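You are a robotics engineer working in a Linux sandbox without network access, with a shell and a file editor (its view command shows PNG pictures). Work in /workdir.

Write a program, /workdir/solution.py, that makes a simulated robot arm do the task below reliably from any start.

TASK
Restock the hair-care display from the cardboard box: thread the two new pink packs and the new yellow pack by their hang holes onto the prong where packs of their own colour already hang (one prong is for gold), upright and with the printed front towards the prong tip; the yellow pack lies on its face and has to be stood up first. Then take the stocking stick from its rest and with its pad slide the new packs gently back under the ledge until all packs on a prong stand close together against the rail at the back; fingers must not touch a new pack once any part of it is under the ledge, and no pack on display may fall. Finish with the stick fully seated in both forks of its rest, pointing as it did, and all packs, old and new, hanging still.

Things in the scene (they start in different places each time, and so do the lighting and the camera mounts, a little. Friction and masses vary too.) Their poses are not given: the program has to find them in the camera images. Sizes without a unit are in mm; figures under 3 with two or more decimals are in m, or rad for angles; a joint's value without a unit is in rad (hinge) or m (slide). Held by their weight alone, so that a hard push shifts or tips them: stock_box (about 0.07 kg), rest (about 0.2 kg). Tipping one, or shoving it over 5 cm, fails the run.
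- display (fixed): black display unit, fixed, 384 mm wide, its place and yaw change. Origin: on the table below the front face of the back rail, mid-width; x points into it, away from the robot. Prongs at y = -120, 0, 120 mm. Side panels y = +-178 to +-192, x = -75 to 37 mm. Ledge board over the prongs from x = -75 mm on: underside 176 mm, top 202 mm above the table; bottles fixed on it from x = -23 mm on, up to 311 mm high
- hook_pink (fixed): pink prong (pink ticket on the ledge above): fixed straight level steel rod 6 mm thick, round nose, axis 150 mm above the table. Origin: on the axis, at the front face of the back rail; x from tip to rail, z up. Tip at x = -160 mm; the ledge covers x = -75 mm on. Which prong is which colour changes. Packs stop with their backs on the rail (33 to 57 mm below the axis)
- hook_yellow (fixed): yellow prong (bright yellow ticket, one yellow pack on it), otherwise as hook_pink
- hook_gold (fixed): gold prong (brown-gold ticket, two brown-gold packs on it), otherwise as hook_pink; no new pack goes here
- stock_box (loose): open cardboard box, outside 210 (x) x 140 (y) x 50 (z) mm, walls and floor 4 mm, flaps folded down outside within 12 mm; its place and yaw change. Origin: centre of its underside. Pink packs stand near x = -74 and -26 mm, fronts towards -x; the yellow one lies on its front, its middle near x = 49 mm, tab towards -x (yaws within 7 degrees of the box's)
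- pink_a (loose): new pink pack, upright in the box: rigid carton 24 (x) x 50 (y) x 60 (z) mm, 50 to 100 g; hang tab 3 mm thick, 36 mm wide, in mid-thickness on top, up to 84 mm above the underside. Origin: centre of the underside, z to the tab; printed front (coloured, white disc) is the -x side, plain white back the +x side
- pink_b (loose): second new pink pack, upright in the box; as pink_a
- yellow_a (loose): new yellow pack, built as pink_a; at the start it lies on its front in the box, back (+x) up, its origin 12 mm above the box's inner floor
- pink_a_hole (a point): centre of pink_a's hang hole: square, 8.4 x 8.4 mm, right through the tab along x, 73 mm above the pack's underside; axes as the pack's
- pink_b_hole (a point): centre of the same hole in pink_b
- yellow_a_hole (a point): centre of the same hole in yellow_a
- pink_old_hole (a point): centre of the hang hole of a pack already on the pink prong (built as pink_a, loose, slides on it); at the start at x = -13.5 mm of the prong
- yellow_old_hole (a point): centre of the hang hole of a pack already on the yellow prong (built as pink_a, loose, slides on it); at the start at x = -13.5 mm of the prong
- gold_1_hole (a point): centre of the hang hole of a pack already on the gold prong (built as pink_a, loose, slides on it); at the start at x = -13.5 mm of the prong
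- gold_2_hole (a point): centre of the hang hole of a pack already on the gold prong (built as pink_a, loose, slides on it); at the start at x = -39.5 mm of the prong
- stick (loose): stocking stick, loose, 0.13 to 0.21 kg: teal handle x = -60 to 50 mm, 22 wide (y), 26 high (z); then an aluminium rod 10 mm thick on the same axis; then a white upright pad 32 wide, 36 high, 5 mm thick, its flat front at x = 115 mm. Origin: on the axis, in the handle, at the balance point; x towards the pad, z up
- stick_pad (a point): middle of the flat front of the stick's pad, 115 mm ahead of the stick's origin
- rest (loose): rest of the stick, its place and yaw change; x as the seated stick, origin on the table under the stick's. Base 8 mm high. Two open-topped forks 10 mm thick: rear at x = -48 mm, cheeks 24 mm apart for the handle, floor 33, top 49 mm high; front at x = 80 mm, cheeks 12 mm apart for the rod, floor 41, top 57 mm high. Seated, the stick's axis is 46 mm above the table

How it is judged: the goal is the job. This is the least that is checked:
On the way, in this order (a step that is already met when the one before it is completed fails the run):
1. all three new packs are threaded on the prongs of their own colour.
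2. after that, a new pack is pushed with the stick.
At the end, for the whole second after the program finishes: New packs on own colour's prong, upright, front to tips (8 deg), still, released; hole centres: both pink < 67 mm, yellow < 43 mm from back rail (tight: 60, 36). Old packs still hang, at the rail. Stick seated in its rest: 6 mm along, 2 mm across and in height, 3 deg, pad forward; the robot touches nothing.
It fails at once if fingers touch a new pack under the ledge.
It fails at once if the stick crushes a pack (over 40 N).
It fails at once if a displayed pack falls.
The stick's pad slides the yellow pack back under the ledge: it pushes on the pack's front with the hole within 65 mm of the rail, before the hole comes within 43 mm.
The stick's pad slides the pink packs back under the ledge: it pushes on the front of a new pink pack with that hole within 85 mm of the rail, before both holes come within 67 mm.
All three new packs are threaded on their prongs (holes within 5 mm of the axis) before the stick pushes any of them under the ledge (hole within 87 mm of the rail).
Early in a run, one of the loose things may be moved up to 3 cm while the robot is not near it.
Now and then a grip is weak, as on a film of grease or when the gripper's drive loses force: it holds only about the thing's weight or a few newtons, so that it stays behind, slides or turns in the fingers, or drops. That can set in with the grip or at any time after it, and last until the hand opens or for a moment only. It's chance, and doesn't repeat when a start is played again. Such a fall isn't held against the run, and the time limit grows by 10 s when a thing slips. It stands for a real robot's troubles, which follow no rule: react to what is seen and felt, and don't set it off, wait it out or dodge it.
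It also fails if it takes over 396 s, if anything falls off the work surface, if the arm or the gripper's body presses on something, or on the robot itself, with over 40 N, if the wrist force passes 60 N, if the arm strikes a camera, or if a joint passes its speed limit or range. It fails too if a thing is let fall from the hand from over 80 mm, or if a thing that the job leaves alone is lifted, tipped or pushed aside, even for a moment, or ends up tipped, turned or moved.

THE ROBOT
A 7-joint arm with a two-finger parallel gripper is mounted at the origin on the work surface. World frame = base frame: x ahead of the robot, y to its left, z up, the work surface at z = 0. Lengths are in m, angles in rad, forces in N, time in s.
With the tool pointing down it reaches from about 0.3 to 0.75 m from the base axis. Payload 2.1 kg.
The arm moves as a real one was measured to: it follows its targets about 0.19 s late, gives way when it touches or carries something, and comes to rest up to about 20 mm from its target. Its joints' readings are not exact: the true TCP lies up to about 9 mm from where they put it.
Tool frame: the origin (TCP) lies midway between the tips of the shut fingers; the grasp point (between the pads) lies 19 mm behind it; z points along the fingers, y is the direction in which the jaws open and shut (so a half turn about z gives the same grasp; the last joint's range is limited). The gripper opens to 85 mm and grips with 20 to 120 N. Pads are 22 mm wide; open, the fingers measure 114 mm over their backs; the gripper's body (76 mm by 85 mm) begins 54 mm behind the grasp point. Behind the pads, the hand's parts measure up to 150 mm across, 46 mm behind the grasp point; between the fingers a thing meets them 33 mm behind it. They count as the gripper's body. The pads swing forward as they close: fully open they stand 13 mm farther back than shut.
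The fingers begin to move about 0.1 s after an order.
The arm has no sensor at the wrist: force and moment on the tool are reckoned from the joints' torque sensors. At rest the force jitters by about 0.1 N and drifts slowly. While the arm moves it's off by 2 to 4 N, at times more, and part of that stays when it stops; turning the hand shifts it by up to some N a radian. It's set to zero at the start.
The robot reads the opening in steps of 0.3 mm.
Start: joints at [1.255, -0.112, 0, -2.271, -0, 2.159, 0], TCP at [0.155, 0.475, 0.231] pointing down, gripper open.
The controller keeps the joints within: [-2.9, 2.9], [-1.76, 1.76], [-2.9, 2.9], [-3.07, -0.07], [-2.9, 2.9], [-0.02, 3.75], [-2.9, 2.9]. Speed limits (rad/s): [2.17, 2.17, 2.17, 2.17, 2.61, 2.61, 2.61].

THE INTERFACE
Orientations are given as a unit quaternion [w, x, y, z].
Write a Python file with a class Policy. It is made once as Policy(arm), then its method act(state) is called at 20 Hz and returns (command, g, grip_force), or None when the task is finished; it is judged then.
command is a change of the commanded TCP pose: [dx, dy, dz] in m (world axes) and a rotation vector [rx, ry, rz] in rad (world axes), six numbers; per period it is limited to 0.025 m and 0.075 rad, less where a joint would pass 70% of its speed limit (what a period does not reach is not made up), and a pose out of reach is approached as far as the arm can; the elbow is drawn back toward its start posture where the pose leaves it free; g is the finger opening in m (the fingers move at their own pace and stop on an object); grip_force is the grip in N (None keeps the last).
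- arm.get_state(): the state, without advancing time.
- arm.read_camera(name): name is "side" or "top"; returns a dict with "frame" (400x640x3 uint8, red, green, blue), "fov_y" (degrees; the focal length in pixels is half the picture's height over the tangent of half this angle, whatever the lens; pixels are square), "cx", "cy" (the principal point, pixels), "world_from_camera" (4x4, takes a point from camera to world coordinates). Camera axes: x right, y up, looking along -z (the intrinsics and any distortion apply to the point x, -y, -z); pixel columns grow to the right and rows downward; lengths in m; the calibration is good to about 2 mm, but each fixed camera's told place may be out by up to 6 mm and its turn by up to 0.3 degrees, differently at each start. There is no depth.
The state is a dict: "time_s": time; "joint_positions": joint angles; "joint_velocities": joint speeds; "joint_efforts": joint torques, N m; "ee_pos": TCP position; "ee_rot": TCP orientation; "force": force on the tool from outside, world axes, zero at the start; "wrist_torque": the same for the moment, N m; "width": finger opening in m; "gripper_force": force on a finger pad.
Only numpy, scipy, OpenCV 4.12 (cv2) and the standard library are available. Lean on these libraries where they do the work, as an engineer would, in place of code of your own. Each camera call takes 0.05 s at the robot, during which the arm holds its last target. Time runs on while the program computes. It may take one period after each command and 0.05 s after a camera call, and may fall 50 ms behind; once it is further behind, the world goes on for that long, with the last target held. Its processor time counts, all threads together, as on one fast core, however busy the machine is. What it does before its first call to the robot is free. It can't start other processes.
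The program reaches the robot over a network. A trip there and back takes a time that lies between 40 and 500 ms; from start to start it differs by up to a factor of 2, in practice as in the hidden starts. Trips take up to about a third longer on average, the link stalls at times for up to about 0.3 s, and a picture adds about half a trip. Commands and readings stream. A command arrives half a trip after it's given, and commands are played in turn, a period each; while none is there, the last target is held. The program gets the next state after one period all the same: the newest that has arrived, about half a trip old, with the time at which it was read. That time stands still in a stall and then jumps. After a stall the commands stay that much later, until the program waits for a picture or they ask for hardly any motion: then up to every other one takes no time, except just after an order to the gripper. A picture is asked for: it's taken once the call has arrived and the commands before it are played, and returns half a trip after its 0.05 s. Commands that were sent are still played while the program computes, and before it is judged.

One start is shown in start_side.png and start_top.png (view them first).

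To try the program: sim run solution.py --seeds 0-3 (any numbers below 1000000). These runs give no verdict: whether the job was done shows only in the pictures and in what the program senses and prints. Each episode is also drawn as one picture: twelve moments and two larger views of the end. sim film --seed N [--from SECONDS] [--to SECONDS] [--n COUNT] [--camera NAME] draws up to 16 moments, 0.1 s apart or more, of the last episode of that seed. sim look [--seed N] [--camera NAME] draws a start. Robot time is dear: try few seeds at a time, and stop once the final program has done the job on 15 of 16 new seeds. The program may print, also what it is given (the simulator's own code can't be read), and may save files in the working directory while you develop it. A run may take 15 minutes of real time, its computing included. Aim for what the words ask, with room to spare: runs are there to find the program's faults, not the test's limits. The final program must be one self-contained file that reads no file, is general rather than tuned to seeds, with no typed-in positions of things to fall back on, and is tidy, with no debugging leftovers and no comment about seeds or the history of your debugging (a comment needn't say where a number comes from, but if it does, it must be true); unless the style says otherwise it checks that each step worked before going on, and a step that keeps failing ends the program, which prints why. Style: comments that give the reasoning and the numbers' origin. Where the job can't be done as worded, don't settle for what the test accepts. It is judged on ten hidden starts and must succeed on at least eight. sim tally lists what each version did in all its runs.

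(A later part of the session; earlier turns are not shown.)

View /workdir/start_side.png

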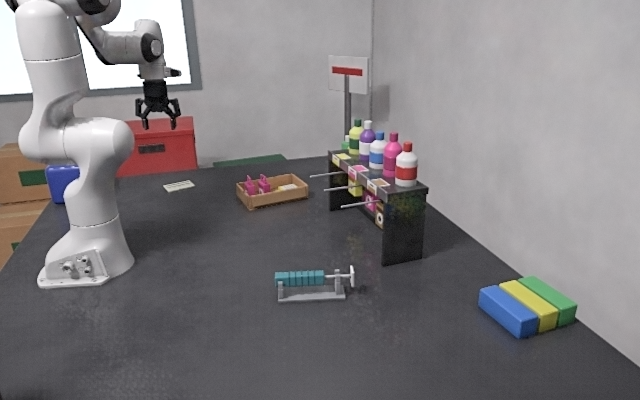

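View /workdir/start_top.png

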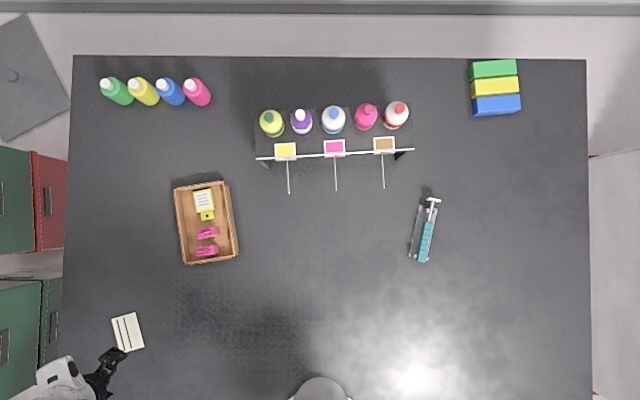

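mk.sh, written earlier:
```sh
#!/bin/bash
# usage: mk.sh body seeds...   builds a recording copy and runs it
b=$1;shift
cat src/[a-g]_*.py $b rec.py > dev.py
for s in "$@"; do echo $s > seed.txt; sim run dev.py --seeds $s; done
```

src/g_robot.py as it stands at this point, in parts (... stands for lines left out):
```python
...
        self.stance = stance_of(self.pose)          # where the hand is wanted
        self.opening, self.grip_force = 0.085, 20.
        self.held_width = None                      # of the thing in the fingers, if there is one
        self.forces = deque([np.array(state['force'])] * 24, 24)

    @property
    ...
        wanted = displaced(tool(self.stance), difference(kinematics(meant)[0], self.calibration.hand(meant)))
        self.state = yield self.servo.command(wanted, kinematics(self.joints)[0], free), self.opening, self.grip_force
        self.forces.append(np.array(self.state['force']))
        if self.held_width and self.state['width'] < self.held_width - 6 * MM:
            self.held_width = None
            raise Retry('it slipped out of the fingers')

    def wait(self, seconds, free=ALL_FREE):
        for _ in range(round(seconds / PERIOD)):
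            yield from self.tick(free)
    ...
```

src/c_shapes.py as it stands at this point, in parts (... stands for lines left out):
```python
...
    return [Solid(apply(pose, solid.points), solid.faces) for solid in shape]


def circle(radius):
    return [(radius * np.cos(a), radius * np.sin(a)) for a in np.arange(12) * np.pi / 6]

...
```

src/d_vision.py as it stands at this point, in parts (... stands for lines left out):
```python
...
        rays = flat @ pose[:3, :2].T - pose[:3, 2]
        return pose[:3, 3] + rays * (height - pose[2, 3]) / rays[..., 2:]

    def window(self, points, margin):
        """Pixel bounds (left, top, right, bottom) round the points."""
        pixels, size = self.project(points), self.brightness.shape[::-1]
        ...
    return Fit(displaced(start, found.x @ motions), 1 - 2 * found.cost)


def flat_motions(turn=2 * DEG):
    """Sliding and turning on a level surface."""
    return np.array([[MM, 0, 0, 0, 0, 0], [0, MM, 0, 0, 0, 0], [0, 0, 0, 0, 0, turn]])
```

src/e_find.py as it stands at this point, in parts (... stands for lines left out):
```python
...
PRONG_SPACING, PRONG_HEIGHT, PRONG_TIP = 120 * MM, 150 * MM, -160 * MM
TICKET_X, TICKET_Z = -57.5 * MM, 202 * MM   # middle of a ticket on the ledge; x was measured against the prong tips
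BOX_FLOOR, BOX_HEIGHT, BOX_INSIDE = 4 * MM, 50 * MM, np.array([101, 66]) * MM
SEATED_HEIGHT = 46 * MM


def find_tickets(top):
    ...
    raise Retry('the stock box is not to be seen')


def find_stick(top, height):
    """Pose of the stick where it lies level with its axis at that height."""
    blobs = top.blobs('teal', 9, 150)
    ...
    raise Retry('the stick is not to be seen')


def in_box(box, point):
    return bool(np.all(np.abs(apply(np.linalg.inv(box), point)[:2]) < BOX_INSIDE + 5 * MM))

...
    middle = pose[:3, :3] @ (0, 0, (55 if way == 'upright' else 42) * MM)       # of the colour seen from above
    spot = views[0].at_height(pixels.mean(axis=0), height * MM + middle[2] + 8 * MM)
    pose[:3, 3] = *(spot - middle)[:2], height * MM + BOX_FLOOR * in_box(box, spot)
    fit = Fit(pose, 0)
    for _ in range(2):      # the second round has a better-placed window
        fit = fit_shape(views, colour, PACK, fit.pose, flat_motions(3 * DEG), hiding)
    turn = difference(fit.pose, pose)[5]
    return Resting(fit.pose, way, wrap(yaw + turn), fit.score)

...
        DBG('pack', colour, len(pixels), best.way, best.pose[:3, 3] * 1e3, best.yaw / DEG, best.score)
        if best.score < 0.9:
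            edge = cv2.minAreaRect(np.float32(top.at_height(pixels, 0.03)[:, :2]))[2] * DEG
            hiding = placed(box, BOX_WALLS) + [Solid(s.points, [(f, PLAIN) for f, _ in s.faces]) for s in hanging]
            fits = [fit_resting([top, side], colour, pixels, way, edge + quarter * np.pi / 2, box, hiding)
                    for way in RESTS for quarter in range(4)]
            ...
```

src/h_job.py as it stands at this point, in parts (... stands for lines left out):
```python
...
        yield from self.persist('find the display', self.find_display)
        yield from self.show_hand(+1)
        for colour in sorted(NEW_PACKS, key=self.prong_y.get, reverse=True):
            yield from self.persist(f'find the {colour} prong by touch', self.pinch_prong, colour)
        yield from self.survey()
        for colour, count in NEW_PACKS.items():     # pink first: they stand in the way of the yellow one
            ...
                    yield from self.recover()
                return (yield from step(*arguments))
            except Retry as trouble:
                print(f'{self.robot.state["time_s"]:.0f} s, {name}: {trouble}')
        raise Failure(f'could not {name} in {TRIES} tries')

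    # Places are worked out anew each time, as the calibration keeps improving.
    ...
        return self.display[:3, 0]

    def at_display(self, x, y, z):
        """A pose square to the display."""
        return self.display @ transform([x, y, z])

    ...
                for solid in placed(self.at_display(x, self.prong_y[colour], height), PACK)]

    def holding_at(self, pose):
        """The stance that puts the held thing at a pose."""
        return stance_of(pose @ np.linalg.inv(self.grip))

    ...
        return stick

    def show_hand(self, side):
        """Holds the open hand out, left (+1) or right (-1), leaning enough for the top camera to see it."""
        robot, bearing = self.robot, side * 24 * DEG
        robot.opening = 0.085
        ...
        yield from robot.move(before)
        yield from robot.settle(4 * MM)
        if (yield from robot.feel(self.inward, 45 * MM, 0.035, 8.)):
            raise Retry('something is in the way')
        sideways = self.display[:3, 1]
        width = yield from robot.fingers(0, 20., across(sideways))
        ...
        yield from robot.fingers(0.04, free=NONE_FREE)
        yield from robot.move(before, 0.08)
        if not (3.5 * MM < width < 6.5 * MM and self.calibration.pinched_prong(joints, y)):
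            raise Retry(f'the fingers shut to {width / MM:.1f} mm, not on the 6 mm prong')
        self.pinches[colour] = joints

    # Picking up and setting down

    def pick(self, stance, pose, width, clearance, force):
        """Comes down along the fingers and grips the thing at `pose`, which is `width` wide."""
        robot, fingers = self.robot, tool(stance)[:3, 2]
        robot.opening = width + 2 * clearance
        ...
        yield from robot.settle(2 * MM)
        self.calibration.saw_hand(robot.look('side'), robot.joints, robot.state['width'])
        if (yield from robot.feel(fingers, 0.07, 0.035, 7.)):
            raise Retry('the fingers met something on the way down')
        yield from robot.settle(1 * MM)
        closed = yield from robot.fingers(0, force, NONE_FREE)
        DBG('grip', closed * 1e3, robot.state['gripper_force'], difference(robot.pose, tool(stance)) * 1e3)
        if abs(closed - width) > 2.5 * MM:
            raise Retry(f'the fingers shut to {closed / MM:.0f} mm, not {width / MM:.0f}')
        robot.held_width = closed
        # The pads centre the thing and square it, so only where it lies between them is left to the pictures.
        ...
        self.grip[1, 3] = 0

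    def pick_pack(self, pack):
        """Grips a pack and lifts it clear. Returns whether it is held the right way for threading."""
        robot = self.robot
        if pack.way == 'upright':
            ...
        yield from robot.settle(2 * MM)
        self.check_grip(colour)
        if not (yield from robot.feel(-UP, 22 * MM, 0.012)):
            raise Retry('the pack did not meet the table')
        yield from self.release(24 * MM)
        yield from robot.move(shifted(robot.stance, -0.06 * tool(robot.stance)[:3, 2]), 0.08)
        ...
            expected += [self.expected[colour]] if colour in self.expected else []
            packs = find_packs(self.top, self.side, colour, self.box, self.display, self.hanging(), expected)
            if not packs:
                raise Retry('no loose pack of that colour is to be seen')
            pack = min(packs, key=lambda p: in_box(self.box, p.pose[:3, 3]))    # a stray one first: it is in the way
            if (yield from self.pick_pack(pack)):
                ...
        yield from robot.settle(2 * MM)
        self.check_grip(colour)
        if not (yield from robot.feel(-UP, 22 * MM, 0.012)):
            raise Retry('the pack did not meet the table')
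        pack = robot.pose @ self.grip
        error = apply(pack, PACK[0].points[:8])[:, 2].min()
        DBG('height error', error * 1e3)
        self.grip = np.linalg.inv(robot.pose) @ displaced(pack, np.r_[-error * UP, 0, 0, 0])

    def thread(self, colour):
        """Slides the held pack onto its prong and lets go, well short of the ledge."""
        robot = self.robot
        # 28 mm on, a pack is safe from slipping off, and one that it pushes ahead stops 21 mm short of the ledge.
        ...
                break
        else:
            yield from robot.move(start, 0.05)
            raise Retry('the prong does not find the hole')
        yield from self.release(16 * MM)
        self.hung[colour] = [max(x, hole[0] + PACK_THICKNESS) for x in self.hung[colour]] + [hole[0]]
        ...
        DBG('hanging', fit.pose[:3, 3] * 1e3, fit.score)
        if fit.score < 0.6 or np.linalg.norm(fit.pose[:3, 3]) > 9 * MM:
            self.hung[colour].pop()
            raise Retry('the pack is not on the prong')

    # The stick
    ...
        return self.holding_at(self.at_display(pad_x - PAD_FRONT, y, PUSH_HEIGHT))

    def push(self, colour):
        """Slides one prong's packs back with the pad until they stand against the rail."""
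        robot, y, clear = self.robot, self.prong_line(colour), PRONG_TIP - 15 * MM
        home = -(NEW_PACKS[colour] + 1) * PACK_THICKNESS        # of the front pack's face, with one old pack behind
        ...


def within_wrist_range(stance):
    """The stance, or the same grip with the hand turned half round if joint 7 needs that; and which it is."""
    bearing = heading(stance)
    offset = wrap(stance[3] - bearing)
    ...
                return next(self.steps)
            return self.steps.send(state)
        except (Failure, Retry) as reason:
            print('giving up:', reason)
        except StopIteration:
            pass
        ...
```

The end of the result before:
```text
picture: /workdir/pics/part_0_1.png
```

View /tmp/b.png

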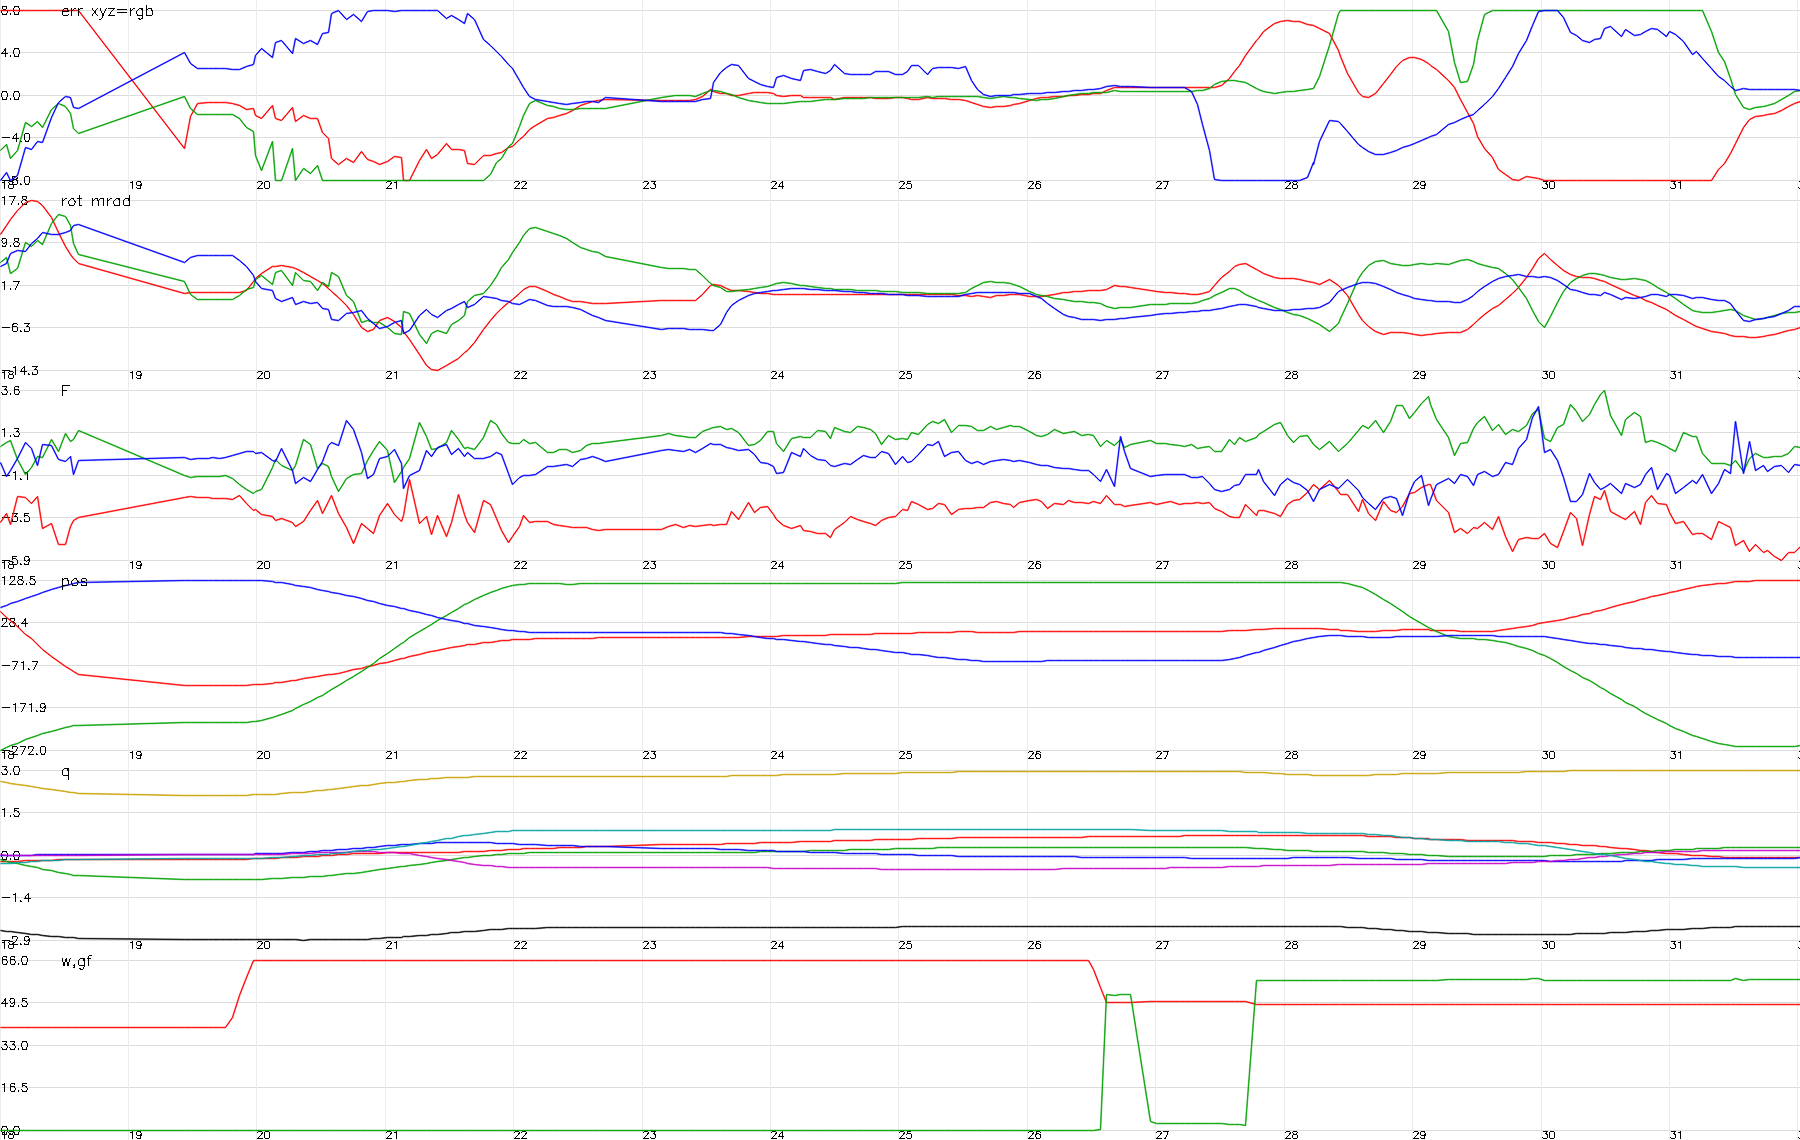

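```bash
cd /workdir; python3 - <<'E'
s=open('src/g_robot.py').read()
s=s.replace("""        if self.held_width and self.state['width'] < self.held_width - 6 * MM:
            self.held_width = None
            raise Retry('it slipped out of the fingers')
""","""        if self.held_width and self.state['width'] < self.held_width - 6 * MM:
            raise Retry('it slipped out of the fingers')
        if self.held_width and not self.guided and self.state['gripper_force'] < 0.3 * self.grip_force:
            raise Retry('the grip has gone weak')
""")
s=s.replace("        self.forces = deque(","        self.guided = False                         # that thing is on its way onto a support: a weak grip will do\n        self.forces = deque(")
open('src/g_robot.py','w').write(s)

s=open('src/c_shapes.py').read()
s=s.replace("def circle(radius):",'''def colourless(solids):
    """The solids as things that only hide others."""
    return [Solid(solid.points, [(corners, PLAIN) for corners, _ in solid.faces]) for solid in solids]


def circle(radius):''')
open('src/c_shapes.py','w').write(s)

s=open('src/d_vision.py').read()
s=s.replace('''    def window(self, points, margin):''','''    def sample(self, plane, points):
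        """A picture plane's values where a 2-D grid of world points appears."""
        return cv2.remap(plane, np.float32(self.project(points)), None, cv2.INTER_LINEAR)

    def window(self, points, margin):''')
s=s.replace('''def flat_motions(''','''def track_shape(views, colour, shape, start, motions, hiding=(), rounds=2):
    """fit_shape() repeated, so that the pixels that count follow the shape."""
    fit = Fit(start, 0.)
    for _ in range(rounds):
        fit = fit_shape(views, colour, shape, fit.pose, motions, hiding)
    return fit


def flat_motions(''')
open('src/d_vision.py','w').write(s)

s=open('src/e_find.py').read()
s=s.replace("""    fit = Fit(pose, 0)
    for _ in range(2):      # the second round has a better-placed window
        fit = fit_shape(views, colour, PACK, fit.pose, flat_motions(3 * DEG), hiding)
""","    fit = track_shape(views, colour, PACK, pose, flat_motions(3 * DEG), hiding)\n")
s=s.replace("[Solid(s.points, [(f, PLAIN) for f, _ in s.faces]) for s in hanging]","colourless(hanging)")
a=s.index("def find_stick");b=s.index("def in_box")
s=s[:a]+'''def find_level_stick(top, height):
    """The stick in the top view, taken to lie level with its axis at that height."""
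    for pixels in top.blobs('teal', 9, 150):
        centre, sides, angle = cv2.minAreaRect(np.float32(top.at_height(pixels, height)[:, :2]))
        if abs(max(sides) - 0.11) < 0.02 and min(sides) < 0.045:
            middle = np.array([*centre, height])

            def pad_contrast(yaw):      # between bars across the axis, round where the pad would be
                grid = [[(x * MM, y * MM, 0) for y in range(-12, 13, 4)] for x in range(108, 130, 2)]
                return np.ptp(top.sample(top.brightness, apply(transform(middle, 'z', yaw), grid)).mean(axis=1))

            yaw = angle * DEG + (np.pi / 2 if sides[0] < sides[1] else 0)
            yaw = max(yaw, yaw + np.pi, key=pad_contrast)
            start = transform(middle + 5 * MM * ahead(yaw), 'z', yaw)   # the origin is 5 mm ahead of the handle's middle
            return fit_shape([top], 'teal', STICK, start, flat_motions(1 * DEG)).pose
    raise Retry('the stick is not to be seen')


def find_stick(top, side):
    """The stick's pose, from both views, whether it is in its rest, askew on it or on the table."""
    fits = []
    for height in (SEATED_HEIGHT, 14 * MM):
        start = find_level_stick(top, height)
        motions = np.vstack([flat_motions(1 * DEG), [0, 0, MM, 0, 0, 0], [0, 0, 0, *start[:3, 1] * DEG]])
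        hiding = placed(start, REAR_CHEEKS) if height == SEATED_HEIGHT else ()
        fits.append(track_shape([top, side], 'teal', STICK, start, motions, hiding))
    best = max(fits, key=lambda fit: fit.score)
    DBG('stick', best.pose[:3, 3] * 1e3, Rotation.from_matrix(best.pose[:3, :3]).as_euler('ZYX') / DEG, [round(float(f.score), 3) for f in fits])
    if best.score < 0.8:
        raise Retry('the two cameras disagree about the stick')
    return best.pose


def find_hanging(top, side, colour, prong):
    """The x of the packs that hang in front of the ledge on a prong (given as a pose on the table below it).

    The top camera measures how much of the prong is covered; the side camera confirms that this colour
    is up at the prong and not on the table beneath.
    """
    xs = np.arange(PRONG_TIP - 15 * MM, -84 * MM, MM)
    above = top.sample(top.tint(colour), apply(prong, [[(x, y * MM, 0.137) for y in (-17, -12, 12, 17)] for x in xs]))
    beside = side.sample(side.tint(colour), apply(prong, [[(x, -0.025, z * MM) for z in (115, 122, 129)] for x in xs]))
    above, beside = above.mean(axis=1), beside.mean(axis=1)
    covered = xs[(above > max(14, 0.45 * above.max())) & (beside > max(5, 0.25 * beside.max()))]
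    count = round(len(covered) * MM / PACK_THICKNESS)
    DBG('hanging', colour, len(covered), above.max(), beside.max(), covered[:1] * 1e3)
    return [part.mean() for part in np.array_split(covered, count)] if count else []


'''+s[b:]
s=s.replace("SEATED_HEIGHT = 46 * MM\n","SEATED_HEIGHT, PAD_FRONT = 46 * MM, 115 * MM\nPACK_THICKNESS, HOLE = 24 * MM, np.array([0, 0, 73 * MM])\n")
open('src/e_find.py','w').write(s)
E
cat > src/h_job.py <<'E'
# --------------------------------------------------------------------------------------- the job

NEW_PACKS = {'pink': 2, 'yellow': 1}
GRASP_POINT = 19 * MM       # behind the TCP
# A small lean keeps the wrist clear of the ledge and bottles. From about 25 degrees on the wrist
# straightens and the arm swings about, so that much is used only where it is needed.
WORK_TILT, LYING_TILT, SHOW_TILT = 12 * DEG, 25 * DEG, 28 * DEG
SURVEY = np.array([0.30, 0, 0.22, 0, 0])    # drawn in and up: from here the arm hides nothing from either camera
PUSH_HEIGHT = 113 * MM      # the pad then covers most of the rail's height (93 to 117) and stays 16 mm below the prong
PAD_CLEAR = PRONG_TIP - 15 * MM     # with the pad here the stick can pass sideways before the prongs and their packs
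TRIES = 5


class Job:
    """The task. Every step begins with an empty hand and fresh pictures, so that it can simply be done again."""

    def __init__(self, robot):
        self.robot, self.calibration = robot, robot.calibration
        self.top = self.side = self.box = None                  # from the last survey
        self.prong_y = {}                                       # by colour, in the display's frame
        self.pinches = {}                                       # by colour: the joints when shut on that prong
        self.hung = {colour: [] for colour in NEW_PACKS}        # x of the new packs in front of the ledge
        self.unpushed = []                                      # colours that the stick has still to push home
        self.expected = {}                                      # by colour: how a pack that was handled should rest
        self.held = None                                        # colour of the thing last gripped
        self.grip = None                                        # its pose in the tool frame
        self.gripped_at = None                                  # the TCP's place when it was gripped
        self.seated = None                                      # the stick in its rest, as the cameras saw it
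        self.seat = None                                        # the same as the hand felt it: joints and grip

    def run(self):
        yield from self.robot.tick()
        self.find_display()
        yield from self.show_hand(+1)
        for colour in sorted(NEW_PACKS, key=self.prong_y.get, reverse=True):
            yield from self.persist(f'find the {colour} prong by touch', self.pinch_prong, colour)
        yield from self.survey()
        for colour, count in NEW_PACKS.items():     # pink first: they stand in the way of the yellow one
            for number in range(1, count + 1):
                yield from self.persist(f'hang {colour} pack {number}', self.hang_pack, colour, number)
        if any(len(self.hung[colour]) < count for colour, count in NEW_PACKS.items()):
            raise Failure('a pack that was hung is no longer on its prong')
        self.unpushed = sorted(NEW_PACKS, key=self.prong_y.get, reverse=True)
        yield from self.persist('push the packs home and seat the stick', self.use_stick)
        print('done: three packs hung and pushed home, the stick is in its rest')

    def persist(self, name, step, *arguments):
        """Does a step, starting it afresh whenever it goes wrong."""
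        for attempt in range(TRIES):
            try:
                if attempt:
                    yield from self.recover()
                return (yield from step(*arguments))
            except Retry as trouble:
                print(f'{self.robot.state["time_s"]:.0f} s, {name}: {trouble}')
        raise Failure(f'could not {name} in {TRIES} tries')

    # ---- Places. They are worked out anew each time, as the calibration keeps improving.

    @property
    def display(self):
        return self.calibration.display()

    @property
    def inward(self):
        return self.display[:3, 0]

    def at_display(self, x, y, z):
        """A pose square to the display."""
        return self.display @ transform([x, y, z])

    def in_display(self, point):
        return apply(np.linalg.inv(self.display), point)

    def prong_line(self, colour):
        """The prong's y where the fingers felt it, which repeats to 0.2 mm whatever the calibration's error."""
        return self.in_display(self.calibration.hand(self.pinches[colour])[:3, 3])[1]

    def hanging(self, colours=NEW_PACKS):
        height = PRONG_HEIGHT - HOLE[2] - 1.2 * MM      # the hole is 2.4 mm wider than the prong
        return [solid for colour in colours for x in self.hung[colour]
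                for solid in placed(self.at_display(x, self.prong_y[colour], height), PACK)]

    def holding_at(self, pose):
        """The stance that puts the held thing at a pose."""
        return stance_of(pose @ np.linalg.inv(self.grip))

    def held_point(self, point):
        """Where a point of the held thing is now, in the display's frame."""
        return self.in_display(apply(self.robot.pose @ self.grip, point))

    def draw_back(self, excess, speed=0.08):
        """Moves straight out of the display by `excess`, if that is worth a move."""
        if excess > 3 * MM:
            yield from self.robot.move(shifted(self.robot.stance, -excess * self.inward), speed)

    # ---- Looking

    def find_display(self):
        robot = self.robot
        top, side = robot.look('top'), robot.look('side')
        pixels, colours = find_tickets(top)
        self.prong_y = {colour: (i - 1) * PRONG_SPACING for i, colour in enumerate(colours)}
        self.calibration.saw_tickets(top, pixels)
        stick = find_level_stick(top, SEATED_HEIGHT)
        self.tie_cameras(top, side, 'teal', STICK, stick, placed(stick, REAR_CHEEKS))
        self.calibration.saw_hand(side, robot.joints, robot.state['width'])

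    def tie_cameras(self, top, side, colour, shape, pose, hiding):
        """Calibrates on a thing that the top camera has placed, by its known height, at `pose`."""
        fit = track_shape([side], colour, shape, pose, side_motions(pose), hiding)
        DBG('tie', colour, (fit.pose - pose)[:3, 3] * 1e3, fit.score)
        if fit.score > 0.85:
            self.calibration.saw_twice(top, pose[:3, 3], side, fit.pose[:3, 3])
        for view in (top, side):
            view.pose = self.calibration.camera(view)

    def show_hand(self, side):
        """Holds the open hand out, left (+1) or right (-1), leaning enough for the top camera to see it."""
        robot, bearing = self.robot, side * 24 * DEG
        robot.opening = 0.085
        yield from robot.move(np.r_[0.46 * ahead(bearing) + 0.15 * UP, bearing, SHOW_TILT])
        yield from robot.wait(1)
        for name in ('top', 'side'):
            self.calibration.saw_hand(robot.look(name), robot.joints, robot.state['width'])

    def survey(self):
        robot = self.robot
        yield from robot.move(SURVEY, 0.2)
        yield from robot.wait(0.2)
        self.top, self.side = robot.look('top'), robot.look('side')
        self.box = find_box(self.top)
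        DBG('box', self.box[:2, 3] * 1e3, heading(self.box[:3, 0]) / DEG)
        for colour in NEW_PACKS:
            self.hung[colour] = find_hanging(self.top, self.side, colour, self.at_display(0, self.prong_y[colour], 0))

    def look_in_hand(self, others=()):
        """The held thing's pose in the tool frame as the side camera sees it."""
        robot, shape = self.robot, STICK if self.held == 'teal' else PACK
        side = robot.look('side')
        self.calibration.saw_hand(side, robot.joints, robot.state['width'])
        hand = robot.pose
        hiding = placed(hand, hand_shape(robot.state['width'])) + list(others)

        def fit_turned(angle):      # about the grasp point
            pivot = transform([0, 0, -GRASP_POINT])
            start = hand @ pivot @ transform(axes='y', angles=angle * DEG) @ np.linalg.inv(pivot) @ self.grip
            return track_shape([side], self.held, shape, start, gripped_motions(hand), hiding)

        fit = fit_turned(0)
        if fit.score < 0.75:
            fit = max([fit] + [fit_turned(angle) for angle in (-25, 25, -50, 50, -80, 80)], key=lambda f: f.score)
        DBG('in hand', self.held, difference(fit.pose, hand @ self.grip) * [1e3, 1e3, 1e3, 57, 57, 57], fit.score)
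        if fit.score < 0.6:
            raise Retry('it is not to be seen between the fingers')
        return np.linalg.inv(hand) @ fit.pose

    def check_grip(self, others=()):
        """The held thing must not have slid or turned by more than the side camera's own error."""
        seen = self.look_in_hand(others)
        # Only about half a pack shows beside the finger, but most of the stick's handle.
        middle, shift_limit, turn_limit = ([0, 0, 0], 4, 4) if self.held == 'teal' else ([0, 0, 30 * MM], 7, 10)
        slid = np.linalg.norm(apply(seen, middle) - apply(self.grip, middle)) / MM
        turned = np.linalg.norm(difference(seen, self.grip)[3:]) / DEG
        if slid > shift_limit or turned > turn_limit:
            self.grip = seen
            raise Retry(f'it slid {slid:.0f} mm and turned {turned:.0f} degrees in the fingers')

    # ---- Finding a prong by touch

    def pinch_prong(self, colour):
        """Shuts the fingers lightly on the prong. The arm gives way until the hand is centred on it."""
        robot, y, sideways = self.robot, self.prong_y[colour], self.display[:3, 1]
        robot.opening = 0.04
        # The prong meets the pads 25 mm behind the tips, not far from where a held pack has its hole.
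        before = np.r_[apply(self.display, [PRONG_TIP - 30 * MM, y, PRONG_HEIGHT - 25 * MM]), heading(self.inward), WORK_TILT]
        yield from robot.move(before)
        yield from robot.settle(4 * MM)
        if (yield from robot.feel(self.inward, 46 * MM, 0.035, 8.)):
            raise Retry('something is in the way')
        width = yield from robot.fingers(0, 20., across(sideways))
        joints = robot.joints
        DBG('pinch', width * 1e3, self.in_display(robot.pose[:3, 3]) * 1e3)
        robot.yield_along(sideways)
        yield from robot.fingers(0.04, free=NONE_FREE)
        yield from robot.move(before, 0.08)
        if not (3.5 * MM < width < 6.5 * MM and self.calibration.pinched_prong(joints, y)):
            raise Retry(f'the fingers shut to {width / MM:.1f} mm, not on the 6 mm prong')
        self.pinches[colour] = joints

    # ---- Picking up and setting down

    def pick(self, colour, pose, stance, width, clearance, force):
        """Comes down along the fingers and grips the thing at `pose`, which is `width` wide."""
        robot, fingers = self.robot, tool(stance)[:3, 2]
        robot.opening = width + 2 * clearance
        yield from robot.move(shifted(stance, -0.07 * fingers))
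        yield from robot.settle(2 * MM)
        self.calibration.saw_hand(robot.look('side'), robot.joints, robot.state['width'])
        if (yield from robot.feel(fingers, 0.07, 0.035, 6.)):
            raise Retry('the fingers met something on the way down')
        yield from robot.settle(1 * MM)
        closed = yield from robot.fingers(0, force, NONE_FREE)
        DBG('grip', closed * 1e3, robot.state['gripper_force'], difference(robot.pose, tool(stance)) * 1e3)
        # The pads centre the thing and square it, so only where it lies between them is left to the pictures.
        hand = robot.pose
        self.held, self.gripped_at = colour, hand[:3, 3]
        self.grip = np.linalg.inv(tool(np.r_[hand[:3, 3], stance[3], stance_of(hand)[4]])) @ pose
        self.grip[1, 3] = 0
        if abs(closed - width) > 2.5 * MM:
            yield from robot.fingers(width + 2 * clearance)
            raise Retry(f'the fingers shut to {closed / MM:.0f} mm, not {width / MM:.0f}')
        robot.held_width = closed

    def release(self, wider):
        robot = self.robot
        robot.held_width, robot.guided = None, False
        yield from robot.wait(0.3, NONE_FREE)
        yield from robot.fingers(min(0.085, robot.state['width'] + wider), free=NONE_FREE)

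    def pick_pack(self, colour, pack):
        """Grips a pack and lifts it clear. Returns whether it is held the right way for threading."""
        robot = self.robot
        if pack.way == 'upright':
            # The finger tips end flush with the pack's back, and the tab stays 15 mm short of the palm.
            tilt, width = WORK_TILT, 50 * MM
            tcp = apply(pack.pose, [-3 * MM, 0, 46 * MM]) + GRASP_POINT * tool([0, 0, 0, pack.yaw, tilt])[:3, 2]
        else:
            # From the tab's end, as the hand must still be above the table after a quarter turn. With the
            # tips 5 mm off the floor the knuckles pass over the box's rim.
            tilt, width = LYING_TILT, 50 * MM if pack.way in ('on front', 'on back') else PACK_THICKNESS
            tcp = apply(pack.pose, [0, 0, 37 * MM]) - 5 * MM * UP
        stance, reversed_hand = within_wrist_range(np.r_[tcp, pack.yaw, tilt])
        boxed = in_box(self.box, tcp)
        yield from self.pick(colour, pack.pose, stance, width, (8 if boxed else 12) * MM, 50.)
        # Carried low, a pack that slips has not far to fall; yet it clears the rim even if it sinks 25 mm.
        yield from robot.move(shifted(robot.stance, UP * (BOX_HEIGHT + 25 * MM if boxed else 30 * MM)), 0.07)
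        yield from self.leave_box()
        return pack.way == 'upright' and not reversed_hand

    def leave_box(self):
        """If the hand is over the box, moves it out sideways at the same height, keeping away from the prongs."""
        robot = self.robot
        x, y, z = apply(np.linalg.inv(self.box), robot.stance[:3])
        if y > -0.125 and abs(x) < 0.15:
            beside = apply(self.box, [min(x, -0.03), -0.14, z])
            beside -= self.inward * max(0, self.in_display(beside)[0] - PRONG_TIP + 0.09)
            yield from robot.move(np.r_[beside, robot.stance[3], np.clip(robot.stance[4], -WORK_TILT, WORK_TILT)], 0.13)

    def touch_table(self):
        """Lowers the held pack, from about 30 mm up, until it stands on the table."""
        yield from self.robot.settle(2 * MM)
        self.check_grip()
        self.robot.guided = True
        if not (yield from self.robot.feel(-UP, 48 * MM, 0.02)):    # the arm gives 7 mm before it feels 5 N
            raise Retry('the pack did not meet the table')
        self.robot.guided = False

    def stand_up(self, colour):
        """Sets the held pack upright on bare table, side-on to the display, where it can be gripped afresh."""
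        robot = self.robot
        # The hand ends up nearly level if the pack was lying. It then reaches in from the left, along
        # the display's front, where there is room for the wrist; so it first turns, and only then leans.
        tilt = np.arctan2(self.grip[0, 2], -self.grip[2, 2])       # that which makes the pack's z point up
        yaw = heading(self.inward) + (90 if tilt < 0 else -70) * DEG    # -90 would take joint 7 to its limit
        spot = apply(self.display, [PRONG_TIP - 0.14, -0.05, 0.067])    # between box and rest, clear of the prongs
        self.expected[colour] = ('upright', heading((tool(np.r_[spot, yaw, tilt]) @ self.grip)[:3, 0]))
        yield from robot.move(np.r_[spot, yaw, 0])
        yield from robot.move(np.r_[spot, yaw, tilt])
        yield from self.touch_table()
        yield from self.release(24 * MM)
        yield from self.withdraw()

    def withdraw(self):
        """Takes the open hand off a thing, back along the fingers and then up."""
        robot = self.robot
        yield from robot.move(shifted(robot.stance, -0.06 * tool(robot.stance)[:3, 2]), 0.08)
        if robot.stance[2] < 0.12:
            yield from robot.move(np.r_[robot.stance[:2], 0.13, robot.stance[3], np.clip(robot.stance[4], -WORK_TILT, WORK_TILT)])

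    # ---- Hanging a pack

    def hang_pack(self, colour, number):
        """Goes on until `number` new packs of the colour are seen hanging."""
        for _ in range(3):      # at worst: stand it up, turn it round, hang it
            if len(self.hung[colour]) >= number:
                return
            pack = self.choose_pack(colour)
            if (yield from self.pick_pack(colour, pack)):
                self.expected[colour] = ('upright', heading(self.inward))
                yield from self.measure_height(colour)
                yield from self.thread(colour)
                yield from self.survey()
                break
            yield from self.stand_up(colour)
            yield from self.survey()
        if len(self.hung[colour]) < number:
            raise Retry('the pack is not on the prong')

    def choose_pack(self, colour):
        expected = [('upright' if colour == 'pink' else 'on front', heading(self.box[:3, 0]))]
        expected += [self.expected[colour]] if colour in self.expected else []

        def look():
            return find_packs(self.top, self.side, colour, self.box, self.display, self.hanging(), expected)

        packs = look()
        if self.held is None and packs:     # the untouched packs tie the cameras together at the box
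            both = placed(np.linalg.inv(packs[0].pose), [solid for pack in packs for solid in placed(pack.pose, PACK)])
            self.tie_cameras(self.top, self.side, colour, both, packs[0].pose, placed(self.box, BOX_WALLS))
            packs = look()
        if not packs:
            raise Retry('no loose pack of that colour is to be seen')
        return min(packs, key=lambda pack: in_box(self.box, pack.pose[:3, 3]))      # a stray one first: it is in the way

    def measure_height(self, colour):
        """Touches the held pack to the table near its prong: its hole is then just 77 mm below the prong."""
        robot = self.robot
        # A little towards the middle, as the box or the rest can stand close to the outer prongs.
        yield from robot.move(self.holding_at(self.at_display(PRONG_TIP - 35 * MM, 0.6 * self.prong_y[colour], 30 * MM)), 0.13)
        yield from self.touch_table()
        pack = robot.pose @ self.grip
        error = apply(pack, PACK[0].points[:8])[:, 2].min()
        DBG('height error', error * 1e3)
        if abs(error) > 8 * MM:
            raise Retry('the pack has slid in the fingers')
        self.grip = np.linalg.inv(robot.pose) @ displaced(pack, np.r_[-error * UP, 0, 0, 0])

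    def thread(self, colour):
        """Slides the held pack onto its prong and lets go, well short of the ledge."""
        robot = self.robot
        # 28 mm on, a pack is safe from slipping off, and one that it pushes ahead stops 21 mm short of the ledge.
        depth, run_up = 28 * MM, 10 * MM
        yield from robot.move(shifted(robot.stance, 55 * MM * UP), 0.08)
        # The prong's round nose takes in errors of about 2.5 mm; if it misses, the places round about are tried.
        for dy, dz in [(0, 0), (0, 2.5), (0, -2.5), (2.5, 0), (-2.5, 0)]:
            start = self.holding_at(self.at_display(PRONG_TIP - run_up, self.prong_line(colour) + dy * MM,
                                                    PRONG_HEIGHT - HOLE[2] + dz * MM))
            yield from robot.move(start, 0.05)
            yield from robot.settle(0.6 * MM)
            if dy or dz:
                self.check_grip(self.hanging([colour]))
            robot.guided = True
            blocked = yield from robot.feel(self.inward, run_up + depth, 0.012, steer=run_up)
            hole = self.held_point(HOLE)
            DBG('thread', blocked, (hole - [PRONG_TIP, self.prong_line(colour), PRONG_HEIGHT]) * 1e3, robot.state['force'])
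            if not blocked or hole[0] > PRONG_TIP + 15 * MM:
                break
            robot.guided = False
        else:
            raise Retry('the prong does not find the hole')
        # A pack that slid in the fingers may have missed the prong without a touch, so look before letting go.
        self.hung[colour] = [max(x, hole[0] + PACK_THICKNESS) for x in self.hung[colour]]
        self.grip = self.look_in_hand(self.hanging([colour]) + colourless(self.hanging(set(NEW_PACKS) - {colour})))
        hole = self.held_point(HOLE)
        if hole[0] < PRONG_TIP + 8 * MM or abs(hole[2] - PRONG_HEIGHT) > 6 * MM:
            raise Retry('the hole is not on the prong')
        yield from self.release(16 * MM)
        yield from self.draw_back(65 * MM, 0.07)

    # ---- The stick

    def use_stick(self):
        """Takes the stick from wherever it is, pushes what is still to be pushed, and puts it in its rest."""
        robot = self.robot
        if self.seated is None:
            stick = find_level_stick(self.top, SEATED_HEIGHT)
            self.tie_cameras(self.top, self.side, 'teal', STICK, stick, placed(stick, REAR_CHEEKS))
            yield from self.show_hand(-1)
            for view in (self.top, self.side):
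                view.pose = self.calibration.camera(view)
            self.seated = find_stick(self.top, self.side)
        stick = find_stick(self.top, self.side)
        if self.unpushed or not self.is_seated(stick):
            yield from self.pick_stick(stick)
            while self.unpushed:
                yield from self.push(self.unpushed[0])
                self.unpushed.pop(0)
            yield from self.seat_stick()
            yield from self.survey()
        self.unpushed = [colour for colour in NEW_PACKS if self.hung[colour]]
        if self.unpushed:
            raise Retry('there are still packs in front of the ledge')
        if not self.is_seated(find_stick(self.top, self.side)):
            raise Retry('the stick is not seated in its rest')

    def is_seated(self, stick):
        """On top of a fork's cheeks the stick would be 8 mm high and pitched by 7 degrees."""
        error = difference(np.linalg.inv(self.seated) @ stick, np.eye(4))
        return np.all(np.abs(error[:3]) < 4 * MM) and np.linalg.norm(error[3:]) < 2.5 * DEG

    def pick_stick(self, stick):
        robot, yaw, in_rest = self.robot, heading(stick[:3, 0]), self.is_seated(stick)
        # At the balance point, so that its weight does not turn it, unless the hand would then meet a prong.
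        along = 0
        if abs(self.in_display(stick[:3, 3])[1]) < 0.19:
            along = -np.clip(self.in_display(stick[:3, 3])[0] - PRONG_TIP + 35 * MM, 0, 25 * MM)
        tcp = apply(stick, [along, 0, 3 * MM]) + GRASP_POINT * tool([0, 0, 0, yaw, WORK_TILT])[:3, 2]
        tcp[2] = max(tcp[2], 6 * MM)
        yield from self.pick('teal', stick, np.r_[tcp, yaw, WORK_TILT], 22 * MM, 10 * MM, 70.)
        robot.stance = stance_of(robot.pose)
        if in_rest:
            # Coming back to these joint angles finds the forks' 1 mm of play, whatever the calibration's error.
            self.grip = self.look_in_hand(placed(stick, REAR_CHEEKS))
            self.seat = robot.joints, self.grip
            yield from robot.move(shifted(robot.stance, 22 * MM * UP), 0.015)   # slowly, not to drag the rest
        yield from robot.move(shifted(robot.stance, 25 * MM * UP), 0.06)

    def stick_stance(self, pad_x, y):
        return self.holding_at(self.at_display(pad_x - PAD_FRONT, y, PUSH_HEIGHT))

    def clear_prongs(self):
        yield from self.draw_back(self.held_point([PAD_FRONT, 0, 0])[0] - PAD_CLEAR)

    def push(self, colour):
        """Slides one prong's packs back with the pad until they stand against the rail."""
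        robot, y = self.robot, self.prong_line(colour)
        home = -(NEW_PACKS[colour] + 1) * PACK_THICKNESS        # of the front pack's face, with one old pack behind
        yield from self.clear_prongs()
        yield from robot.move(self.stick_stance(PAD_CLEAR, y), 0.13)
        yield from robot.settle(2 * MM)
        self.check_grip()
        # Sliding takes about 1 N. The last stretch is slow, so that the force stays below 10 N despite the delay.
        slow = 10 * MM
        stopped = yield from robot.feel(self.inward, home - slow - PAD_CLEAR, 0.025, 7., pause=False)
        stopped = stopped or (yield from robot.feel(self.inward, slow + 18 * MM, 0.01))
        gap = home - self.held_point([PAD_FRONT, 0, 0])[0]
        DBG('push', colour, stopped, gap * 1e3, self.held_point([PAD_FRONT, 0, 0]) * 1e3)
        yield from self.draw_back(8 * MM, 0.02)
        yield from robot.move(self.stick_stance(PAD_CLEAR, y), 0.08)
        yield from robot.settle(3 * MM)
        self.check_grip()
        if not stopped or abs(gap) > 5 * MM:
            raise Retry(f'the pad did not meet the {colour} packs at the rail ({gap / MM:.0f} mm off)')

    def seat_stick(self):
        """Lowers the stick into its forks, allowing for any shift between the pads, and lets go."""
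        robot, (joints, grip) = self.robot, self.seat

        def over_seat(side, height):
            return self.holding_at(self.calibration.hand(joints) @ grip @ transform([0, side, height]))

        yield from self.clear_prongs()
        above = over_seat(0, 50 * MM)
        if np.linalg.norm((above - robot.stance)[:2]) > 0.06:      # keep the pad before the prongs on the way there
            excess = self.in_display(apply(tool(above) @ self.grip, [PAD_FRONT, 0, 0]))[0] - PAD_CLEAR
            yield from robot.move(shifted(np.r_[robot.stance[:2], above[2:]], np.zeros(3)), 0.1)
            yield from robot.move(shifted(above, -max(0, excess) * self.inward), 0.13)
        yield from robot.move(above, 0.06)
        yield from robot.settle(1.5 * MM)
        for side in (0, 1.3, -1.3, 2.6, -2.6):
            self.grip = self.look_in_hand()
            # The forks are 16 mm deep.
            yield from robot.move(over_seat(side * MM, 25 * MM), 0.04)
            yield from robot.settle(0.5 * MM)
            robot.guided = True
            touched = yield from robot.feel(-UP, 40 * MM, 0.012, steer=9 * MM)
            height = (robot.pose @ self.grip)[2, 3] - (self.calibration.hand(joints) @ grip)[2, 3]
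            DBG('seat', touched, difference(robot.pose @ self.grip, self.calibration.hand(joints) @ grip) * 1e3)
            if height < 4 * MM:
                break
            yield from robot.move(over_seat(side * MM, 30 * MM), 0.04)
            yield from robot.wait(0.6)
        else:
            raise Retry('the stick does not go into its forks')
        yield from self.release(20 * MM)
        yield from self.withdraw()

    # ---- Starting afresh

    def recover(self):
        """Puts down whatever is still held, takes the hand out of the way and looks again."""
        robot = self.robot
        holding = robot.held_width and robot.state['width'] > robot.held_width - 6 * MM
        robot.held_width = None
        robot.stance[:3] = robot.pose[:3, 3]
        if holding and np.linalg.norm(robot.stance[:3] - self.gripped_at) < 5 * MM:
            yield from self.release(16 * MM)        # it has not left its place yet
        elif holding:
            robot.held_width, robot.guided = robot.state['width'], True     # go on watching for a drop
            yield from (self.seat_stick() if self.held == 'teal' else self.put_pack_down())
        x, y, z = self.in_display(robot.stance[:3])
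        if abs(y) < 0.19 and z > 0.06:              # among the prongs: straight out
            yield from self.draw_back(x - PRONG_TIP + 45 * MM)
        if robot.stance[2] < 0.09:
            yield from self.withdraw()
        yield from self.survey()

    def put_pack_down(self):
        """Lowers a badly held pack where it came from or else on bare table, and lets go."""
        robot = self.robot
        if np.linalg.norm((robot.stance[:3] - self.gripped_at)[:2]) > 15 * MM:
            yield from self.leave_box()
            yield from self.draw_back(self.in_display(robot.stance[:3])[0] - PRONG_TIP - -50 * MM)
            x, y, z = self.in_display(robot.stance[:3])
            if abs(y) > 0.075:      # box and rest can stand close to the outer prongs
                yield from robot.move(np.r_[apply(self.display, [x, np.clip(y, -0.07, 0.07), z]), robot.stance[3:]], 0.1)
        # A weak grip may give way without a force that can be felt: stop before the palm meets the tab.
        yield from robot.feel(-UP, max(robot.stance[2] - min(self.gripped_at[2], 20 * MM), MM), 0.03)
        yield from self.release(16 * MM)


def within_wrist_range(stance):
    """The stance, or the same grip with the hand turned half round if joint 7 needs that; and which it is."""
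    bearing = heading(stance)
    offset = wrap(stance[3] - bearing)
    if abs(offset) < 2.2:       # joint 7 reaches 2.9, and a lean can use up 0.6 of that
        return np.r_[stance[:3], bearing + offset, stance[4]], False
    return np.r_[stance[:3], bearing + wrap(offset + np.pi), -stance[4]], True


class Policy:
    def __init__(self, arm):
        self.arm, self.robot, self.steps = arm, None, None

    def act(self, state):
        try:
            if self.steps is None:
                self.robot = Robot(self.arm, state)
                self.steps = Job(self.robot).run()
                return next(self.steps)
            return self.steps.send(state)
        except (Failure, Retry) as reason:
            print('giving up:', reason)
        except StopIteration:
            pass
        return None
E
sed -i 's/- PRONG_TIP - -50 \* MM/- PRONG_TIP + 50 * MM/' src/h_job.py; time ./mk.sh src/h_job.py 1
```

```text
seed 1: ran (286.07 s, 4.26 s of it while the program computed)
  peaks (forces smoothed over 0.04 s; joint_speed as a share of its limit): {'wrist_N': 10.93, 'joint_speed': 0.48}
  printed:
    0.0 tie teal [ 8.61  1.38 -6.9 ] 0.90
    0.0 hand side [0.05 1.07] 0.7083921
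    4.3 hand top [-1.88  0.22] 0.5538742
    4.3 hand side [ 0.45 -0.49] 0.6392124
    9.3 pinch 5.33 [-143.25  118.28  123.83]
    15.4 pinch 5.03 [-143.8  -120.35  123.86]
    18.6 box [500.38 337.14] 0.43
    18.6 hanging pink 0 0.77802986 0.81619143 []
    18.6 hanging yellow 0 0.4825781 2.6218882 []
    18.6 pack pink 231 upright [424.88 328.45   4.  ] 6.64 0.97
    18.6 pack pink 213 upright [474.06 330.88   4.  ] -0.05 0.98
    18.6 tie pink [-1.01 -0.12 -1.81] 0.98
    18.6 pack pink 231 upright [424.39 328.69   4.  ] 7.00 0.97
    18.6 pack pink 213 upright [473.58 330.99   4.  ] 0.09 0.98
    22.7 hand side [ 0.03 -0.57] 0.70439696
    26.8 grip 49.43 52.31 [ 0.64  0.26  0.69  0.89 -2.18 -4.62]
    32.1 hand side [-0.57 -0.01] 0.4900252
    32.1 in hand pink [-1.99 -0.16 -3.64  0.15 -1.82 -0.  ] 0.95
    34.8 touch [1.01 0.7  4.18 4.39 4.61 5.06 5.67 6.12]
    34.8 height error -0.18
    44.5 thread False [28.08 -1.06 -0.11] [-4.26  0.77 -1.94]
    44.5 hand side [-0.36  0.54] 0.34684297
    44.5 in hand pink [-0.42 -0.03 -4.65  0.22 -2.66 -0.  ] 0.96
    48.6 box [500.33 336.03] 0.48
    48.6 hanging pink 27 58.061424 23.626822 [-149.]
    48.6 hanging yellow 0 0.44243407 2.3236458 []
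    48.6 pack pink 196 upright [474.47 329.83   4.  ] 1.38 0.99
    53.8 hand side [ 0.29 -0.49] 0.70837945
    59.0 grip 49.43 52.47 [ 0.88  0.3   0.68  0.72 -2.67 -0.13]
    64.2 hand side [0.08 0.57] 0.5104135
    64.2 in hand pink [-1.06 -0.09 -3.77  0.18 -2.19 -0.  ] 0.95
    67.2 touch [1.85 2.29 2.88 3.48 4.19 4.86 5.74 6.54]
    67.2 height error -0.39
    76.1 thread False [26.48 -1.14 -0.32] [-4.14  0.99 -0.48]
    76.1 hand side [-0.24 -0.44] 0.32893515
    76.1 in hand pink [-1.02 -0.08 -4.42 -0.01  0.11  0.  ] 0.94
    80.2 box [500.45 335.66] 0.47
    80.2 hanging pink 53 57.323685 24.589043 [-152.]
    80.2 hanging yellow 0 0.32518798 2.6766994 []
    80.2 pack yellow 294 on front [590.29 339.3   16.  ] 2.80 0.96
    85.9 hand side [ 0.07 -0.31] 0.7067219
    91.4 grip 48.84 53.35 [ 0.54  0.08  0.55  0.39 -1.92 -0.05]
    100.5 hand side [-0.2   0.46] 0.20938273
    100.5 in hand yellow [ 0.71 -7.7  -1.2  -7.64 -0.7   0.01] 0.92
    103.4 touch [-0.    4.37  2.69  3.41  4.42  4.39  5.29  6.23]
    110.2 box [500.72 335.69] 0.47
    110.2 hanging pink 53 57.52011 24.686966 [-152.]
    110.2 hanging yellow 0 0.51911134 2.5715363 []
    110.2 pack yellow 201 upright [440.76 -38.58   0.  ] 94.20 0.99
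    115.0 hand side [0.07 1.9 ] 0.41431102
    115.0   learn [-0.13 -3.8 ] 10.43
    119.7 grip 49.43 52.82 [ 0.97 -0.11  1.04  2.85 -3.45  2.75]
    122 s, hang yellow pack 1: the grip has gone weak
    123.1 touch [ 2.25  2.31  1.91  1.64  1.97  2.31 19.41  8.89]
    127.1 box [500.31 335.81] 1.08
    127.1 hanging pink 53 57.384552 23.76802 [-152.]
    127.1 hanging yellow 0 0.18755127 2.544792 []
    127.1 pack yellow 214 upright [466.78  -3.93   0.  ] 44.35 0.99
    131.7 hand side [0.12 0.54] 0.5275781
    135.9 grip 49.43 53.51 [ 0.78 -0.14  0.96  0.21 -2.14 -1.83]
    139.4 hand side [-0.24  0.37] 0.5494665
    139.4 in hand yellow [-6.03 -0.52 -3.47 -0.56  6.78 -0.03] 0.89
    142.2 touch [1.23 3.31 3.23 3.52 4.33 4.78 5.53 6.01]
    142.2 height error -0.10
    150.8 thread False [27.69 -0.26 -0.3 ] [-5.41  0.9  -0.7 ]
    150.8 hand side [ 0.19 -0.21] 0.56687397
    150.8 in hand yellow [-7.25 -0.61 -2.86 -0.5   5.98 -0.01] 0.87
    154.9 box [500.4 336.1] 0.47
    154.9 hanging pink 53 57.829605 24.851679 [-152.]
    154.9 hanging yellow 27 35.18349 12.222694 [-149.]
    154.9 tie teal [ 1.17  0.18 -5.93] 0.97
    154.9   learn [-1.48 -5.51] 18.70
    158.3 hand top [0.21 0.8 ] 0.55506897
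    158.3 hand side [0.06 0.76] 0.57091373
    158.3 stick [ 467.8  -269.9    43.21] [ 8.76  0.66 -0.  ] [0.983, 0.979]
    158.3 stick [ 467.8  -269.9    43.21] [ 8.76  0.66 -0.  ] [0.983, 0.979]
    163.0 hand side [ 0.26 -0.55] 0.58685815
    167.3 grip 21.31 70.19 [ 0.69 -0.98  1.16 -1.24 -2.43  3.36]
    167.3 hand side [-0.04  0.08] 0.5555622
    167.3 in hand teal [ 0.56  0.09  0.53  0.04 -0.27  0.  ] 0.95
    174.0 hand side [-0.07 -0.85] 0.63117415
    174.0 in hand teal [-2.98 -0.27  7.55 -0.11  1.34  0.  ] 0.89
    174 s, push the packs home and seat the stick: it slid 8 mm and turned 1 degrees in the fingers
    178.6 hand side [ 0.26 -0.2 ] 0.5298298
    178.6 in hand teal [ 3.42  0.51 -6.47  0.26 -1.71  0.  ] 0.94
    187.0 touch [2.86 2.98 3.27 4.   4.38 4.76 5.25 5.58]
    187.0 seat True [ 1.29 -0.7   0.99 -4.14 -7.53 -2.31]
    191.2 box [500.95 334.84] 0.48
    191.2 hanging pink 53 57.352737 22.634684 [-152.]
    191.2 hanging yellow 26 35.331505 11.666562 [-149.]
    191.2 stick [ 469.73 -269.95   43.09] [ 9.17  0.67 -0.  ] [0.984, 0.979]
    195.4 hand side [0.13 0.03] 0.59558535
    199.9 grip 21.31 69.91 [ 0.91 -0.42  1.41 -0.9  -3.68  3.46]
    199.9 hand side [-0.07  0.02] 0.52357817
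    199.9 in hand teal [ 0.48  0.08  0.71  0.07 -0.45  0.  ] 0.95
    207.3 hand side [ 0.03 -1.05] 0.5972807
    207.3 in hand teal [-2.71 -0.22  6.75 -0.17  2.   -0.  ] 0.92
    208 s, push the packs home and seat the stick: it slid 7 mm and turned 2 degrees in the fingers
    212.0 hand side [ 0.22 -0.12] 0.5422743
    212.0 in hand teal [ 3.05  0.48 -5.37  0.36 -2.21  0.01] 0.95
    220.7 touch [2.95 3.3  3.49 3.88 4.43 4.86 5.09 5.57]
    220.7 seat True [-0.01 -0.17  1.17 -3.41 -6.56 -0.57]
    224.8 box [500.89 335.04] 0.48
    224.8 hanging pink 53 57.202896 23.205704 [-152.]
    224.8 hanging yellow 26 35.039253 12.059085 [-149.]
    224.8 stick [ 470.29 -268.55   43.16] [10.01  0.81 -0.  ] [0.986, 0.981]
    229.8 hand side [-0.05  0.18] 0.59204036
    234.3 grip 21.31 70.00 [ 1.01 -0.51  0.67 -1.03 -3.71  0.96]
    234.3 hand side [0.03 0.08] 0.51747054
    234.3 in hand teal [ 0.1   0.02  0.61  0.08 -0.46  0.  ] 0.95
    235 s, push the packs home and seat the stick: the grip has gone weak
    238.8 box [501.01 334.84] 0.48
    238.8 hanging pink 53 57.43224 22.878931 [-152.]
    238.8 hanging yellow 26 35.403305 11.685359 [-149.]
    238.8 stick [ 470.88 -267.52   43.15] [11.02  0.92 -0.  ] [0.982, 0.979]
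    242.9 hand side [-0.03  0.27] 0.586682
    247.2 grip 21.31 70.07 [ 0.85 -0.5   0.81 -1.05 -3.58  3.12]
    247.2 hand side [-0.07  0.23] 0.51079136
    247.2 in hand teal [-0.34 -0.07  0.74  0.16 -0.83  0.  ] 0.95
    254.3 hand side [ 0.03 -1.04] 0.5927582
    254.3 in hand teal [-2.44 -0.21  6.47 -0.19  2.24  0.  ] 0.91
    255 s, push the packs home and seat the stick: it slid 7 mm and turned 2 degrees in the fingers
    259.1 hand side [ 0.17 -0.18] 0.5303941
    259.1 in hand teal [ 3.36  0.66 -5.41  0.41 -2.07  0.01] 0.96
    264.5 touch [2.74 2.77 3.46 3.39 4.   4.23 5.07 5.21]
    264.5 seat True [ 0.66 -0.71  0.97 -1.39 -5.24 -0.53]
    268.8 box [501.02 334.74] 0.47
    268.8 hanging pink 53 57.218987 22.925089 [-152.]
    268.8 hanging yellow 27 34.916183 12.099674 [-149.]
    268.8 stick [ 471.53 -267.7    43.04] [10.87  0.93 -0.  ] [0.983, 0.979]
    273.8 hand side [-0.11  0.23] 0.5984371
    279.3 grip 21.31 69.94 [ 0.83 -0.72  0.62 -1.45 -3.17  2.98]
    284.0 hand side [-0.03 -0.74] 0.6195856
    284.0 in hand teal [-2.48 -0.22  6.9  -0.09  1.02  0.  ] 0.90
    284 s, push the packs home and seat the stick: it slid 7 mm and turned 1 degrees in the fingers
    giving up: could not push the packs home and seat the stick in 5 tries
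seed 1 drawn, picture: /workdir/pics/film_21_1.png
1 run

real	3m26.401s
user	0m0.027s
sys	0m0.005s
```

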